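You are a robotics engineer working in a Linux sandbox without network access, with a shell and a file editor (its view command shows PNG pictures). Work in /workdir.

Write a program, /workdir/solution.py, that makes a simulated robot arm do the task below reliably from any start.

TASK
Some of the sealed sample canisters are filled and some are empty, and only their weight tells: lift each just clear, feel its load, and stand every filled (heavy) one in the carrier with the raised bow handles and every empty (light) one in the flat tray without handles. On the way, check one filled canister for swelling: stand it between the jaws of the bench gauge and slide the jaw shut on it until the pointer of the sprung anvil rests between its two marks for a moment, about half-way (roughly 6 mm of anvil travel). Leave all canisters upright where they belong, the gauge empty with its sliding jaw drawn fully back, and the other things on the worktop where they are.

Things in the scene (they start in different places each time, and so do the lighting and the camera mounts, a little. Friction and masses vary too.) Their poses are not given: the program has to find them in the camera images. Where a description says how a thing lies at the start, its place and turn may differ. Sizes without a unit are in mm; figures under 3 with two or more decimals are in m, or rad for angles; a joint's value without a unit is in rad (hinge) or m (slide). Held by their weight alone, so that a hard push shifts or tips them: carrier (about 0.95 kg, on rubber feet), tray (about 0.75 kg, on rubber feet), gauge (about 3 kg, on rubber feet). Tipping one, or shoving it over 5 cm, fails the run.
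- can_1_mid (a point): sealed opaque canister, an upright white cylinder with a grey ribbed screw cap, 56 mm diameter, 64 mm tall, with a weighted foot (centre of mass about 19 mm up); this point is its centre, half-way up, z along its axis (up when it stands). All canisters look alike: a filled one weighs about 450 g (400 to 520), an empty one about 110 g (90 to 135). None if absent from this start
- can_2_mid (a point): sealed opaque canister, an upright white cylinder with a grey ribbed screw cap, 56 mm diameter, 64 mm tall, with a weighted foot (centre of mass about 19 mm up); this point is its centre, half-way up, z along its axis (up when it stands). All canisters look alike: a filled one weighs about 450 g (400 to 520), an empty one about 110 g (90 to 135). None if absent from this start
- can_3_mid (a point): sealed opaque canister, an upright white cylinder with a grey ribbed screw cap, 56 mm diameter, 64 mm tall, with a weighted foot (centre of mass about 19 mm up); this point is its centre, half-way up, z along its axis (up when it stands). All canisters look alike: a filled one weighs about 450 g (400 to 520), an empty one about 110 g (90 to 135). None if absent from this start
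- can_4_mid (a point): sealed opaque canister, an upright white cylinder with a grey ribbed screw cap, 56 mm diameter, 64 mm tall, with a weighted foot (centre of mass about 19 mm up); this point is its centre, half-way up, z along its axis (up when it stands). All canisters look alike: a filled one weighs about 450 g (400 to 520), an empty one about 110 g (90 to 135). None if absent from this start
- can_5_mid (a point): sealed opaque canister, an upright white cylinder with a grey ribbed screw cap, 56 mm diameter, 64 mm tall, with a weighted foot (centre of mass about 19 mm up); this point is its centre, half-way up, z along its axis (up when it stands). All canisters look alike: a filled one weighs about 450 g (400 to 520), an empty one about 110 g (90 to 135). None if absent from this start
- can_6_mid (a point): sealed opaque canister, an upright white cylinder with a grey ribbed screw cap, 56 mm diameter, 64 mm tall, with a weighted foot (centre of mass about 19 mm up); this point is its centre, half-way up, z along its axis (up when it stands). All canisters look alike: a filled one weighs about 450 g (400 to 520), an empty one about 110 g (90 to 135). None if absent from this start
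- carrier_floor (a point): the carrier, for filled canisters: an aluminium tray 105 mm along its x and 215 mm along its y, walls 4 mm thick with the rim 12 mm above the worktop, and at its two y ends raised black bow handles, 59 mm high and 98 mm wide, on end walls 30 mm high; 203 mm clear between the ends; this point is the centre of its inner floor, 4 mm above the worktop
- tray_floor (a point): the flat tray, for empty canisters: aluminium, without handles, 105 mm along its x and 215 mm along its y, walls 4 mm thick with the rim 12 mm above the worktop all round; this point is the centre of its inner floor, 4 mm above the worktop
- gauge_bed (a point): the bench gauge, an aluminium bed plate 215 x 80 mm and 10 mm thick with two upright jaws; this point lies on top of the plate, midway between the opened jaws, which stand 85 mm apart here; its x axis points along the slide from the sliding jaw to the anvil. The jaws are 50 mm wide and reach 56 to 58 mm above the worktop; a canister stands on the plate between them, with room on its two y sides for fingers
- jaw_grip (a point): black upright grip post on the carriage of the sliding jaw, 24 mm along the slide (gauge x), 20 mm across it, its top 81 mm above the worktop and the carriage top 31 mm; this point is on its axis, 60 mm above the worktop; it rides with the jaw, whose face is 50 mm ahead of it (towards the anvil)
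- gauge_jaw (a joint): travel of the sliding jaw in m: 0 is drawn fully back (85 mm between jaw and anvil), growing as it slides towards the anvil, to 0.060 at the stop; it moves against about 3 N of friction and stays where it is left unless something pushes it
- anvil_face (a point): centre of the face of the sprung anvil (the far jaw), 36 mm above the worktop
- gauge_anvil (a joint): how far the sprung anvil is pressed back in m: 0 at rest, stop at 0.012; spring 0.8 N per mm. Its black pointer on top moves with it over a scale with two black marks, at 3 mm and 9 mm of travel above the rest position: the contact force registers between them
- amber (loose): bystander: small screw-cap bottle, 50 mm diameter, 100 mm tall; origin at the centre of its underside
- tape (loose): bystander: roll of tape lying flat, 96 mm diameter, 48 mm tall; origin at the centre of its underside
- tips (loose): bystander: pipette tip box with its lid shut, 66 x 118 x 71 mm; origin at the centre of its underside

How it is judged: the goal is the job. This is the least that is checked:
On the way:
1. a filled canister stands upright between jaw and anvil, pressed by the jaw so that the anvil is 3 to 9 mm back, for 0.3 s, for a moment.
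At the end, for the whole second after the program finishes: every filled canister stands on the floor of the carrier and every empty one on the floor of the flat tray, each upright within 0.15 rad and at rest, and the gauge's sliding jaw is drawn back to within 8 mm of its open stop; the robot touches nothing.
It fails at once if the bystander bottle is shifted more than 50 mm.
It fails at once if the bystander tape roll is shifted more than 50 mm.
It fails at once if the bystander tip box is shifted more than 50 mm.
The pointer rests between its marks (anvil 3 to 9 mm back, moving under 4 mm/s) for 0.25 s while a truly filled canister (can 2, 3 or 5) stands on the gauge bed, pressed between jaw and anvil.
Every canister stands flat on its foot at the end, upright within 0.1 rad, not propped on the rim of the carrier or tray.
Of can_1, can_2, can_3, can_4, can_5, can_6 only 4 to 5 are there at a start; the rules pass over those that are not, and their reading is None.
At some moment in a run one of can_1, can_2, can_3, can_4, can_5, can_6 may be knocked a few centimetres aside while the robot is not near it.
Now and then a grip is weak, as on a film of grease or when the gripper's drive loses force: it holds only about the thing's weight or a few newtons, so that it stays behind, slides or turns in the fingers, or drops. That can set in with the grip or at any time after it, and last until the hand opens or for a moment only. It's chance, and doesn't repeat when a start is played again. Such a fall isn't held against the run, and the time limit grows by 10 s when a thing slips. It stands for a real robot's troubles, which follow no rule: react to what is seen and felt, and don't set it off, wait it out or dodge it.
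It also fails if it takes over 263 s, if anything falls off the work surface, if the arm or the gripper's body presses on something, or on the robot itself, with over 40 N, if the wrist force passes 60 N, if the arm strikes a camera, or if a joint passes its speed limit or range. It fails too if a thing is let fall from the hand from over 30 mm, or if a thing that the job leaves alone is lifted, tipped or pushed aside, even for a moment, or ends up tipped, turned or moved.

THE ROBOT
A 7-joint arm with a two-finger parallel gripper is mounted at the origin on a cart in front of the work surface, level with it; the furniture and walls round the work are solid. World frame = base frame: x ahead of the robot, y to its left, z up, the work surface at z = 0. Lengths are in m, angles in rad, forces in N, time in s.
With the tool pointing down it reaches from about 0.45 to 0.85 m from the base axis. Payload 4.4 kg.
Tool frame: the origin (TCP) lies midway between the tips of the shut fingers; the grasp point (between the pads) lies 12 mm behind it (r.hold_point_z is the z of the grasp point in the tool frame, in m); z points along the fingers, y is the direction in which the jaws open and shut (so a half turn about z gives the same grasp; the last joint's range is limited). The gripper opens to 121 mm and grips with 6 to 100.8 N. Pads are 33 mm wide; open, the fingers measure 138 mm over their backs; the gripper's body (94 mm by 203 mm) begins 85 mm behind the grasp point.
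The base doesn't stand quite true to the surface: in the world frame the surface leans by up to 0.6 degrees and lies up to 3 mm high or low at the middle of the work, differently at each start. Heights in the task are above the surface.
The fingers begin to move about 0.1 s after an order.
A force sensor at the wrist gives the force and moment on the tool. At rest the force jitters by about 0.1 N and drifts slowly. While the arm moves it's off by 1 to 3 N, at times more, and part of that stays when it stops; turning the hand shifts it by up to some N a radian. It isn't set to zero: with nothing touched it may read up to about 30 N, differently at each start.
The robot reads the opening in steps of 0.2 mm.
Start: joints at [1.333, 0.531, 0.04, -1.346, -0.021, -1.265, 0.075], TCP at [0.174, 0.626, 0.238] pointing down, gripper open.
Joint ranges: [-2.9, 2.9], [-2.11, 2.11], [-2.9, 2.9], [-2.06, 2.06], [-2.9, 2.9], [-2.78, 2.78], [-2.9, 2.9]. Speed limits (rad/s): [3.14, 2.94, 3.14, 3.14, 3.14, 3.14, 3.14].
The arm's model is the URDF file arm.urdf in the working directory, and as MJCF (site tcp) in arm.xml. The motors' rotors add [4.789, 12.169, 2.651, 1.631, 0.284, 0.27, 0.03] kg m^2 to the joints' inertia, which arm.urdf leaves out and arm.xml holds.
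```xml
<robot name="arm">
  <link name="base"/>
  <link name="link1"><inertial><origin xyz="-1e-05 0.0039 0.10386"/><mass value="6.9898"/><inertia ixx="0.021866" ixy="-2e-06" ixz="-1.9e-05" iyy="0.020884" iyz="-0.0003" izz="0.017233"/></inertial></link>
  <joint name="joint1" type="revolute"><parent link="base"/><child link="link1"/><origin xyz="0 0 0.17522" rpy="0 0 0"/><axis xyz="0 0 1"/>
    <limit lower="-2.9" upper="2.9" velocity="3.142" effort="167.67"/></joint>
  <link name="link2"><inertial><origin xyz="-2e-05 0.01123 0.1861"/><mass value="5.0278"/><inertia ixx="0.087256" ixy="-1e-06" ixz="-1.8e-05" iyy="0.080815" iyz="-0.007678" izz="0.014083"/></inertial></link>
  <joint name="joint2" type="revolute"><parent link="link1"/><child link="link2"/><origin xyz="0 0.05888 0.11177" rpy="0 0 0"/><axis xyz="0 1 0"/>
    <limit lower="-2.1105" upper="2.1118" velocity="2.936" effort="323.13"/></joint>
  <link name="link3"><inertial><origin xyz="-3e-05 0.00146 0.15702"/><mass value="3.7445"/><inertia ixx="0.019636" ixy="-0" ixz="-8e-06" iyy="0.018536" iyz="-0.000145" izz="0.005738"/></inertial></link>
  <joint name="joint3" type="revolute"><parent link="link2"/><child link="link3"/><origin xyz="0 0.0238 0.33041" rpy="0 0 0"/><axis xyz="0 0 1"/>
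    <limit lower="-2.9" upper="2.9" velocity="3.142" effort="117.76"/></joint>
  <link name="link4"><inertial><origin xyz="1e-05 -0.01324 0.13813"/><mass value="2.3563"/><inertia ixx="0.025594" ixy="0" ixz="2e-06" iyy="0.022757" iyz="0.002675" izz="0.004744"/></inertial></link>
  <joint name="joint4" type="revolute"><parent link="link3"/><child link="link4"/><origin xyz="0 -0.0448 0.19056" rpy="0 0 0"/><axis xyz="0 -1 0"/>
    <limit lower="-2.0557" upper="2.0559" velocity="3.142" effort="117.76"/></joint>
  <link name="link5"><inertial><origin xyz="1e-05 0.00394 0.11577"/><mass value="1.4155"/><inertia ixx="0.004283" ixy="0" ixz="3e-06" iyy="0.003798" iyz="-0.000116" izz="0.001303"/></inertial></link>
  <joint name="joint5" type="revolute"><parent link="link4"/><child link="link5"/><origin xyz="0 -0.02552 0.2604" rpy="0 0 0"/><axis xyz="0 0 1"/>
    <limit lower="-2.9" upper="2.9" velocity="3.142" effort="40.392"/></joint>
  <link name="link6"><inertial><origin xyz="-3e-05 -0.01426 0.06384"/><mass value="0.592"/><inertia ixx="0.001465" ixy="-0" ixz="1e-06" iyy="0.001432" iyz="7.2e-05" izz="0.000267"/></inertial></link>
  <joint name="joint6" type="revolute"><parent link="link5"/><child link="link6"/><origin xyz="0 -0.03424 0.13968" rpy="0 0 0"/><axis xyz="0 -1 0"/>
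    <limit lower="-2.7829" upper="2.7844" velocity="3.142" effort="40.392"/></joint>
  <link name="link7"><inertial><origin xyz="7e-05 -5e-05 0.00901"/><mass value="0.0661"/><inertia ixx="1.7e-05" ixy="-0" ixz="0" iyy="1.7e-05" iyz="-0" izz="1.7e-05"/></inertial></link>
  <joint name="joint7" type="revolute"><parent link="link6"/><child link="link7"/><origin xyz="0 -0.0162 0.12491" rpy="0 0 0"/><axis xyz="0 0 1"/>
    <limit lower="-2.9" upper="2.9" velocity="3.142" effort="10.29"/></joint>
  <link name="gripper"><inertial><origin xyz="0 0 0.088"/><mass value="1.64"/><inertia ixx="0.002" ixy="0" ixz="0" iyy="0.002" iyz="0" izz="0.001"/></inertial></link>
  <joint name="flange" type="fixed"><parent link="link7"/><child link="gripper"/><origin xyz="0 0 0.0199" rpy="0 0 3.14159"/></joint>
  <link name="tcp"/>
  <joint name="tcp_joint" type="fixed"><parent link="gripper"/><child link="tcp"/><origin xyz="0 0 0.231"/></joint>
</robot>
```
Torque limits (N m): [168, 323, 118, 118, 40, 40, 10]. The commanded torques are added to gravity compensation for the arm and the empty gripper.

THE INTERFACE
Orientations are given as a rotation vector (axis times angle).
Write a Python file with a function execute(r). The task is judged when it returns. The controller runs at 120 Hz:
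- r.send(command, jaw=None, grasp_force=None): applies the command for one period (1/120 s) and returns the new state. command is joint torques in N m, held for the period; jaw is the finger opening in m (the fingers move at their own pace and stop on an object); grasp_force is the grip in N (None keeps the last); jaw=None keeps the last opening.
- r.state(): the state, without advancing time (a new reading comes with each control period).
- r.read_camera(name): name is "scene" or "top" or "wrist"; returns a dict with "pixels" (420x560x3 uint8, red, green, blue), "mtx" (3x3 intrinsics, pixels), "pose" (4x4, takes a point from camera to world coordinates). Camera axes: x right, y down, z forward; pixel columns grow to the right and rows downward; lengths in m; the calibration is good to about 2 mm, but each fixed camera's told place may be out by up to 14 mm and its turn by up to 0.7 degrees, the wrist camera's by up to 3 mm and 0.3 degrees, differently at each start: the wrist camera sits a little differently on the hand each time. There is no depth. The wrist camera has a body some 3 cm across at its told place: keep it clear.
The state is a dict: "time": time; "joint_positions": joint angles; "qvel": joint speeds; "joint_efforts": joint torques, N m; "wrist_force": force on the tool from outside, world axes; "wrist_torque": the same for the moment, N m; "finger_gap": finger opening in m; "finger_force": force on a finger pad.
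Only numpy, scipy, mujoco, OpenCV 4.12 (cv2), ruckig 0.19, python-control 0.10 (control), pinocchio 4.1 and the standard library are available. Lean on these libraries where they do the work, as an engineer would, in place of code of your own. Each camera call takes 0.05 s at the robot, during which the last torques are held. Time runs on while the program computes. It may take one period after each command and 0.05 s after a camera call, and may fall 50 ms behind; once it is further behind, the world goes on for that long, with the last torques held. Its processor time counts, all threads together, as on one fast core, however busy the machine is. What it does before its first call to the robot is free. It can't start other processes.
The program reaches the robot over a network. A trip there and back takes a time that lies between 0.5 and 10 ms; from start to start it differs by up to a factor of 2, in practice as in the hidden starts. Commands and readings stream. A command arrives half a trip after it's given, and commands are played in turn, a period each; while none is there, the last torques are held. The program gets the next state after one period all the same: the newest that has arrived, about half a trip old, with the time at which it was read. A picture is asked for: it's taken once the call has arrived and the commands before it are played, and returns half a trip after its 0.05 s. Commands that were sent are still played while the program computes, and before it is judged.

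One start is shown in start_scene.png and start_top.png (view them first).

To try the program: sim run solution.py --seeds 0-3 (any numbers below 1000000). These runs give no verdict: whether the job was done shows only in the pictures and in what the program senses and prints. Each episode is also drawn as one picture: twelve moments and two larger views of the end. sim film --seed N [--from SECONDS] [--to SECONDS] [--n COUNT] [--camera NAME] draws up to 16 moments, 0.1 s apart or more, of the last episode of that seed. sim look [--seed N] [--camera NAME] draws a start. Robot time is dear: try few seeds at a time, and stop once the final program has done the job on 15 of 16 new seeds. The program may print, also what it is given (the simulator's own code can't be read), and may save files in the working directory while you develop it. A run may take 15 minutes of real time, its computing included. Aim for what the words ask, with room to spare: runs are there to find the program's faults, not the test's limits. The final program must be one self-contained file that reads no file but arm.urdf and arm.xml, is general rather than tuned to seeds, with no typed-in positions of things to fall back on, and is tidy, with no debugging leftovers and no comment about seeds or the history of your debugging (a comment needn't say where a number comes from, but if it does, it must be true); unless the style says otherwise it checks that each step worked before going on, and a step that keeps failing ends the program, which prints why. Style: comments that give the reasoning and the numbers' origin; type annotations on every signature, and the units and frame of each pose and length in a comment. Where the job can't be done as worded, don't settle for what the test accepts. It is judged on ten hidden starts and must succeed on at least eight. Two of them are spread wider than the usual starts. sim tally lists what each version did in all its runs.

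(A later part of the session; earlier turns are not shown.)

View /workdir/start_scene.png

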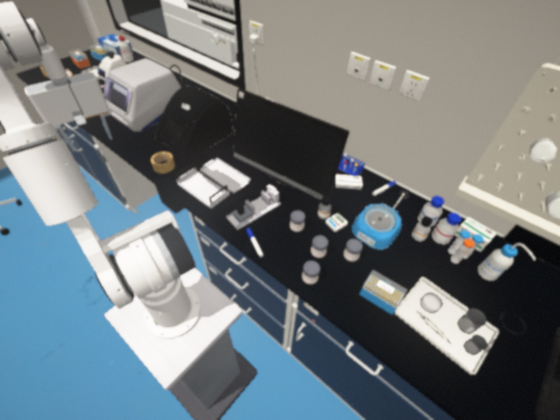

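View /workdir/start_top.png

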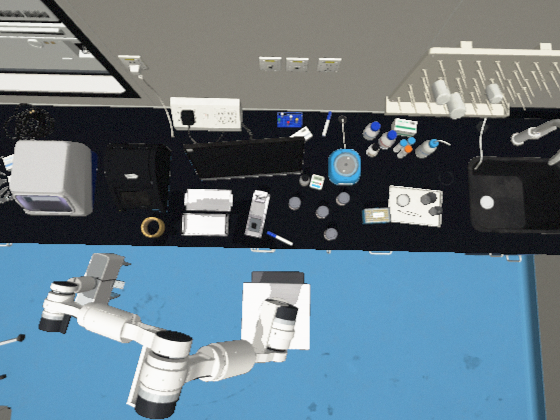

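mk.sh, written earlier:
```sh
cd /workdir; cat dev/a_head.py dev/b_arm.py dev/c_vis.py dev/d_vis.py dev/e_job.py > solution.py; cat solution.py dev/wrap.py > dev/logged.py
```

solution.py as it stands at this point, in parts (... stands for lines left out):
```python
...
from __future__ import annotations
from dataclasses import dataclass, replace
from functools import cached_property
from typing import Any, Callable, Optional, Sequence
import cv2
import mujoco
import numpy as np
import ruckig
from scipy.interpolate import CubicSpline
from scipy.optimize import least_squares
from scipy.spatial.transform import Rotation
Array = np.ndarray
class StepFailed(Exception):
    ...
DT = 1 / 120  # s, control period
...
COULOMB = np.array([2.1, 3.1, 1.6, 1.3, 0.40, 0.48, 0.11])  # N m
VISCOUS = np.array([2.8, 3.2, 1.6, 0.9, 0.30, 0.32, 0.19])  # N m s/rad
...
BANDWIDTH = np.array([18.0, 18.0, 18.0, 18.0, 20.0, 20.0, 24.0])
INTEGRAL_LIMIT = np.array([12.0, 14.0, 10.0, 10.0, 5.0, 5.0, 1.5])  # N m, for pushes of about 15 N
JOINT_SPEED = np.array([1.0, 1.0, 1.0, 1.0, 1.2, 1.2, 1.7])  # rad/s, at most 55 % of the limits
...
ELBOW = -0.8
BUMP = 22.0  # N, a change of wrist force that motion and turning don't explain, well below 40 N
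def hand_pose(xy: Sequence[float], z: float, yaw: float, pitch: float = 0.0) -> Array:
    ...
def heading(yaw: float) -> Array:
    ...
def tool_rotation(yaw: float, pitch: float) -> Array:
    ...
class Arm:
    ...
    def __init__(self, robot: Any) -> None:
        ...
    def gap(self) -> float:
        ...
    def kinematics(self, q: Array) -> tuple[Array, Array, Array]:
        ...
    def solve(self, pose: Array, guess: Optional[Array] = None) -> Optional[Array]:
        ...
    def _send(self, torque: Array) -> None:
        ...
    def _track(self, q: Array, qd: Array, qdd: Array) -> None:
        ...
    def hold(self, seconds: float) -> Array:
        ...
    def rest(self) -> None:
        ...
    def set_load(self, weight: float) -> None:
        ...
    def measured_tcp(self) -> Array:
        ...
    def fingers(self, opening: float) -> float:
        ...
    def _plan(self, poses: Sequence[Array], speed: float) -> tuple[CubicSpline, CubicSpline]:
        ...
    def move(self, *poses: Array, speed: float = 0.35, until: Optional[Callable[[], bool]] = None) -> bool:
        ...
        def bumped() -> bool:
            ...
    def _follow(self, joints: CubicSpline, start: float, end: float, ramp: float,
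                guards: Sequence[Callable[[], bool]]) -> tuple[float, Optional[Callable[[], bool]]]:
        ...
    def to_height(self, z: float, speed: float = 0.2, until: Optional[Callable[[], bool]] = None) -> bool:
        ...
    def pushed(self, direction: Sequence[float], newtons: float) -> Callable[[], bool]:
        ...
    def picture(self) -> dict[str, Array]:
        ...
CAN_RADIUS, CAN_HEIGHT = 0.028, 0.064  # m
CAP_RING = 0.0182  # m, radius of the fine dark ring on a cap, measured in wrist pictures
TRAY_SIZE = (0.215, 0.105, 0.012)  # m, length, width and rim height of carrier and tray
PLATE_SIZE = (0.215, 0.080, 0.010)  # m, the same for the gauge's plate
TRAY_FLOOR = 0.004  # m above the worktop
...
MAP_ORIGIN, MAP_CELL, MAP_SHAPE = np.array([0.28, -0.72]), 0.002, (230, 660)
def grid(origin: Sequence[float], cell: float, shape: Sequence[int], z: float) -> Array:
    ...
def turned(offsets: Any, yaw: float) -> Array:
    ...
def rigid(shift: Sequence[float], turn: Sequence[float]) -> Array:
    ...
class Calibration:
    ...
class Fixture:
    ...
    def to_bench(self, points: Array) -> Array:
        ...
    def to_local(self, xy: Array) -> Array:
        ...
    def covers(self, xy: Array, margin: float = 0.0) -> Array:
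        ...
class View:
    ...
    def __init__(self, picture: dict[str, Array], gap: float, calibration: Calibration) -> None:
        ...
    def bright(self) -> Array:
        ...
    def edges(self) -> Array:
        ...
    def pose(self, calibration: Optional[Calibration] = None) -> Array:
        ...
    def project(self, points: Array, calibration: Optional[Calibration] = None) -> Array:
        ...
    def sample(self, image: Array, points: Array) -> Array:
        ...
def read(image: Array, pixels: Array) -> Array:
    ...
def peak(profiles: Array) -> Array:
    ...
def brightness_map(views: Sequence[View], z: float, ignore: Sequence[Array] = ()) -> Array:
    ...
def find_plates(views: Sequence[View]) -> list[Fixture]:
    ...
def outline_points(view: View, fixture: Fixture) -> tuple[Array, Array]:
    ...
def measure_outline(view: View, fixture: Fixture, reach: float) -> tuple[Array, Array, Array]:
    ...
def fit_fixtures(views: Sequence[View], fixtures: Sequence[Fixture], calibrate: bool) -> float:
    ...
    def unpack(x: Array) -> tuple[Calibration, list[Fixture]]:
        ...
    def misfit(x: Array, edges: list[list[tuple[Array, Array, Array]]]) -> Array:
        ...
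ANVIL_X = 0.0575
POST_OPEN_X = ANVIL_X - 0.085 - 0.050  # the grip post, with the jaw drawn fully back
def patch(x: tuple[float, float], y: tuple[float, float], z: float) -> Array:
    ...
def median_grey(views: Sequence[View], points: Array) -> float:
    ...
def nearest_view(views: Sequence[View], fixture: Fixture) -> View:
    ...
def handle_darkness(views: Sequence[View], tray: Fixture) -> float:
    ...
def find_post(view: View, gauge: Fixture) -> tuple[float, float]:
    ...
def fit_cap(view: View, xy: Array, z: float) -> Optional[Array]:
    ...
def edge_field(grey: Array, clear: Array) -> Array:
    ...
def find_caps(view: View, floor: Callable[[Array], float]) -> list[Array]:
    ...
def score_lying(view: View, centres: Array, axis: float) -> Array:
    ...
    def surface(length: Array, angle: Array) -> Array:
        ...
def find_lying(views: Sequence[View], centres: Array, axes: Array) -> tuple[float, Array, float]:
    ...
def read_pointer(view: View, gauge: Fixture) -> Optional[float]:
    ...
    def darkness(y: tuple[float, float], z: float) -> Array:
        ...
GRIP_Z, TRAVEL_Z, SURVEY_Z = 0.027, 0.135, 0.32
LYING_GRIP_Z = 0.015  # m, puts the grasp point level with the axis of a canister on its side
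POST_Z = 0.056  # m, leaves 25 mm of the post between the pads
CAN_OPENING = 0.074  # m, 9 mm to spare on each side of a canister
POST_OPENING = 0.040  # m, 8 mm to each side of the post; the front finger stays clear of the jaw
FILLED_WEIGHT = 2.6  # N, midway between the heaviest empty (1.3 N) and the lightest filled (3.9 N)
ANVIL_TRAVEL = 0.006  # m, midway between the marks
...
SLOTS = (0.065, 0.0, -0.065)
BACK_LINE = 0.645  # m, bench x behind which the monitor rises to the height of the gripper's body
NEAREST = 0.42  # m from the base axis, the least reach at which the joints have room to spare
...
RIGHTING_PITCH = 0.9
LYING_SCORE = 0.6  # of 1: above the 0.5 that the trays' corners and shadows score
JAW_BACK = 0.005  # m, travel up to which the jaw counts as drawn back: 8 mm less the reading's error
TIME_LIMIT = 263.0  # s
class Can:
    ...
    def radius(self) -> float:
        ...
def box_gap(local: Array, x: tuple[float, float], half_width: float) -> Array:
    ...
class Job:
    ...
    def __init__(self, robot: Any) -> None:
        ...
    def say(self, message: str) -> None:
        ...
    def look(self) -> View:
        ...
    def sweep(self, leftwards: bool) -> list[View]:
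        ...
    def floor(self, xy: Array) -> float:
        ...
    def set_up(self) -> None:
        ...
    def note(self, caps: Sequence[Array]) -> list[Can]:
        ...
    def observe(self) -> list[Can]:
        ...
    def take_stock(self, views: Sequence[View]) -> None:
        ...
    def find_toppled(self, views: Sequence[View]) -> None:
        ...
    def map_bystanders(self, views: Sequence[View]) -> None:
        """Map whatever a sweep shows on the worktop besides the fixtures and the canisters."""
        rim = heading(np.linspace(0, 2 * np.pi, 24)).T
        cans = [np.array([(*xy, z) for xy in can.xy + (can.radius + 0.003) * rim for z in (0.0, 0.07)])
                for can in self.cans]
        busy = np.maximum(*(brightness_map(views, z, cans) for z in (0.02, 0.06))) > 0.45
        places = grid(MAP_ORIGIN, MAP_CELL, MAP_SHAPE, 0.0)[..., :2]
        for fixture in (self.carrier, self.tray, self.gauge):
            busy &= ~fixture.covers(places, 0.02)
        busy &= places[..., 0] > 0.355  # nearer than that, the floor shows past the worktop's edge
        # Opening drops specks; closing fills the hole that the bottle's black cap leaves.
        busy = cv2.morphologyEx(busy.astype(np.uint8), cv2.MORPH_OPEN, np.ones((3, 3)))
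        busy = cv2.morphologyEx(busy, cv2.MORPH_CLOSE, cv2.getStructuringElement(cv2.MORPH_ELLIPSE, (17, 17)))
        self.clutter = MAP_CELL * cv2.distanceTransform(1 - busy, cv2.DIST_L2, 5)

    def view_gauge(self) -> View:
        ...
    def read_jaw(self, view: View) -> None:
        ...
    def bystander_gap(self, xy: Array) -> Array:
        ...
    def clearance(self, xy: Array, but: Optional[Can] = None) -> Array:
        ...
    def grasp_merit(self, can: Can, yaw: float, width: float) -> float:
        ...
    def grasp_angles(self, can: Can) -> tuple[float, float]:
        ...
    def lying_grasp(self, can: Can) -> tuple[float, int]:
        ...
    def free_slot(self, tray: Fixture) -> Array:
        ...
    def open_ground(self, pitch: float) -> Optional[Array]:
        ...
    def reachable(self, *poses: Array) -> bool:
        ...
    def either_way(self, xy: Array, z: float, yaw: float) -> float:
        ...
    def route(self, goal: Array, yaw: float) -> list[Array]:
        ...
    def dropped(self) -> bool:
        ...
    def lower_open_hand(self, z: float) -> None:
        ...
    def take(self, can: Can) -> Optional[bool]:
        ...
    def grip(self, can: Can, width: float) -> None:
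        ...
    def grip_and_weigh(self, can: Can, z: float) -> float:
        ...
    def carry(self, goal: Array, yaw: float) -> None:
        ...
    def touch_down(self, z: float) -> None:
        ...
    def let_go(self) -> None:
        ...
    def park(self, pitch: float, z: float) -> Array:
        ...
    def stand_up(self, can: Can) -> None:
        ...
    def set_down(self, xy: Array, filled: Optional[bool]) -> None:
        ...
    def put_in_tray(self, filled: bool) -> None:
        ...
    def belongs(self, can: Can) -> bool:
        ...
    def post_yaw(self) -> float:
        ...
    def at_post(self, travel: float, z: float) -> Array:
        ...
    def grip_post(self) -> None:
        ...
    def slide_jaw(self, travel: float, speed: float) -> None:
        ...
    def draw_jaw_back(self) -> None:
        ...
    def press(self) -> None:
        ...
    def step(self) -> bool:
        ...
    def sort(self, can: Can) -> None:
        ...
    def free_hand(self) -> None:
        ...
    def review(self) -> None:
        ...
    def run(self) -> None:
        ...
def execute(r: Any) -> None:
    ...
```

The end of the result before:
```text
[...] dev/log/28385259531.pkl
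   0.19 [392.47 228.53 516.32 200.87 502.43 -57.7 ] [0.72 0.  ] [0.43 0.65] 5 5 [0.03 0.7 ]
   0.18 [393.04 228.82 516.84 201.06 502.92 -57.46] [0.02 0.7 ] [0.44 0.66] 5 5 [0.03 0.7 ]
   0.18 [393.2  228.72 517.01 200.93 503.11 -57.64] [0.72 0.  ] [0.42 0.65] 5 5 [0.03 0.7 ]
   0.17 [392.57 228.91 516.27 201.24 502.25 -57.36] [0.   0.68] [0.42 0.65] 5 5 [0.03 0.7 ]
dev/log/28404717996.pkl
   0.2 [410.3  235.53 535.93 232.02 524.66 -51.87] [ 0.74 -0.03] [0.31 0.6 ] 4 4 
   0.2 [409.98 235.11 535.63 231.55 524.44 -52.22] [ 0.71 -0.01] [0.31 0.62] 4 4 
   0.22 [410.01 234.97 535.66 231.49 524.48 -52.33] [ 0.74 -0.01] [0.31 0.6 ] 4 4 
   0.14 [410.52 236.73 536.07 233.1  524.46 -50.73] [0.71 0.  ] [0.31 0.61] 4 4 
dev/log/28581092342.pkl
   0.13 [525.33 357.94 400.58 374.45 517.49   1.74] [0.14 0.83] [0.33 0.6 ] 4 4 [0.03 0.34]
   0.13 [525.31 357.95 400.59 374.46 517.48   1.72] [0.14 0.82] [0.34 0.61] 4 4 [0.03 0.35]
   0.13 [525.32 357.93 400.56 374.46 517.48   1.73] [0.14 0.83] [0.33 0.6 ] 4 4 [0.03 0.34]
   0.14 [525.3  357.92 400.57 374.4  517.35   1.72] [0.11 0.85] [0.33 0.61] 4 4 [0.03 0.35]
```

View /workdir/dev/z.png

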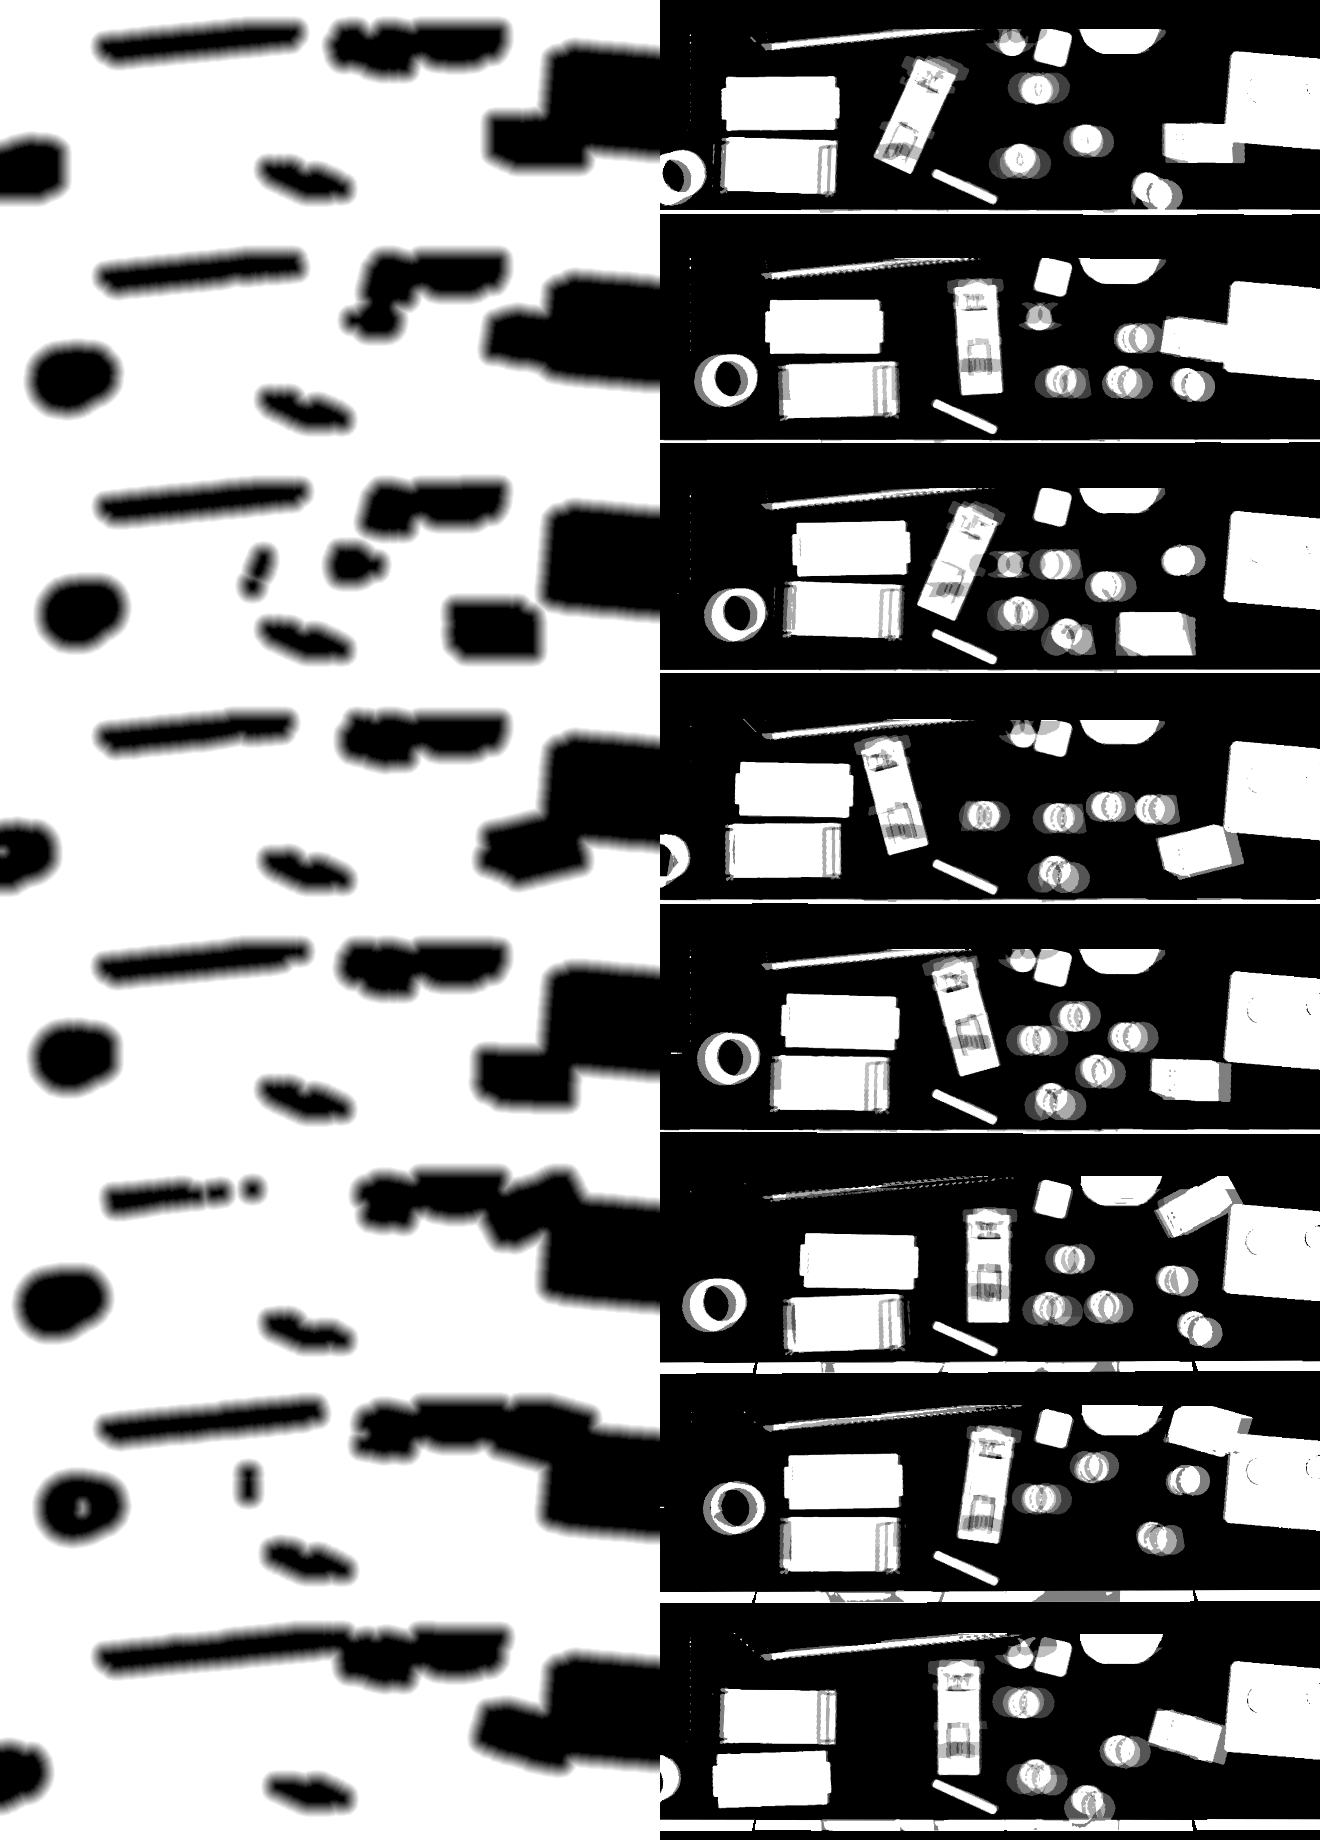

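```bash
cd /workdir; sed -i 's/(0.02, 0.06))) > 0.45/(0.02, 0.06))) > 0.55/' dev/e_job.py; sh dev/mk.sh; sim run solution.py --seeds 100,103,104,105 || sim run solution.py --seeds 103-106
```

```text
seed 100: ran (122.54 s, 1.09 s of it while the program computed)
  peaks (forces smoothed over 0.04 s; joint_speed as a share of its limit): {'wrist_N': 25.26, 'joint_speed': 0.54}
  printed:
      10.4 s  5 canisters; the jaw stands at 38 mm
      17.4 s  the jaw is drawn back to 0.3 mm
      23.3 s  filled canister, 4.5 N
      35.1 s  the pointer shows 5.2 mm
      39.9 s  the jaw is drawn back to 1.3 mm
      46.2 s  filled canister, 4.8 N
      60.0 s  filled canister, 4.7 N
      69.6 s  the canister has moved
      75.1 s  empty canister, 1.3 N
      89.7 s  filled canister, 4.8 N
     104.9 s  empty canister, 1.5 N
     120.7 s  done: 3 filled in the carrier, 2 empty in the tray
seed 103: ran (118.12 s, 1.2 s of it while the program computed)
  peaks (forces smoothed over 0.04 s; joint_speed as a share of its limit): {'wrist_N': 20.13, 'joint_speed': 0.54}
  printed:
      10.6 s  4 canisters; the jaw stands at 11 mm
      16.9 s  the jaw is drawn back to 0.5 mm
      22.8 s  filled canister, 4.3 N
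      34.5 s  the pointer shows 5.2 mm
      39.2 s  the jaw is drawn back to 0.8 mm
      45.5 s  filled canister, 4.4 N
      59.5 s  empty canister, 1.4 N
      73.9 s  empty canister, 1.2 N
      87.1 s  filled canister, 4.5 N
     100.2 s  filled canister, 4.3 N
     116.2 s  done: 2 filled in the carrier, 2 empty in the tray
seed 104: ran (124.71 s, 1.21 s of it while the program computed)
  peaks (forces smoothed over 0.04 s; joint_speed as a share of its limit): {'wrist_N': 9.72, 'joint_speed': 0.54}
  printed:
      10.7 s  5 canisters; the jaw stands at 24 mm
      17.4 s  the jaw is drawn back to -0.5 mm
      23.2 s  filled canister, 4.1 N
      35.1 s  the pointer shows 5.4 mm
      39.9 s  the jaw is drawn back to -0.2 mm
      46.2 s  filled canister, 4.2 N
      59.9 s  empty canister, 1.5 N
      74.8 s  filled canister, 4.3 N
      84.9 s  the canister has moved
      90.4 s  empty canister, 1.5 N
     106.2 s  empty canister, 1.2 N
     122.8 s  done: 2 filled in the carrier, 3 empty in the tray
seed 105: ran (135.45 s, 1.99 s of it while the program computed)
  peaks (forces smoothed over 0.04 s; joint_speed as a share of its limit): {'wrist_N': 13.43, 'joint_speed': 0.54}
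  printed:
      10.4 s  4 canisters; the jaw stands at 19 mm
      16.9 s  the jaw is drawn back to -0.5 mm
      23.0 s  empty canister, 1.1 N
      37.2 s  empty canister, 1.5 N
      51.3 s  the canister slipped out as it was lifted
      65.5 s  the canister slipped out as it was lifted
      80.4 s  filled canister, 5.3 N
      92.8 s  the pointer shows 5.6 mm
      97.6 s  the jaw is drawn back to 0.8 mm
     103.9 s  filled canister, 5.1 N
     117.9 s  filled canister, 4.8 N
     133.6 s  done: 2 filled in the carrier, 2 empty in the tray
seed 100 drawn, picture: /workdir/pics/film_27_100.png
seed 103 drawn, picture: /workdir/pics/film_27_103.png
seed 104 drawn, picture: /workdir/pics/film_27_104.png
seed 105 drawn, picture: /workdir/pics/film_27_105.png
4 run
```

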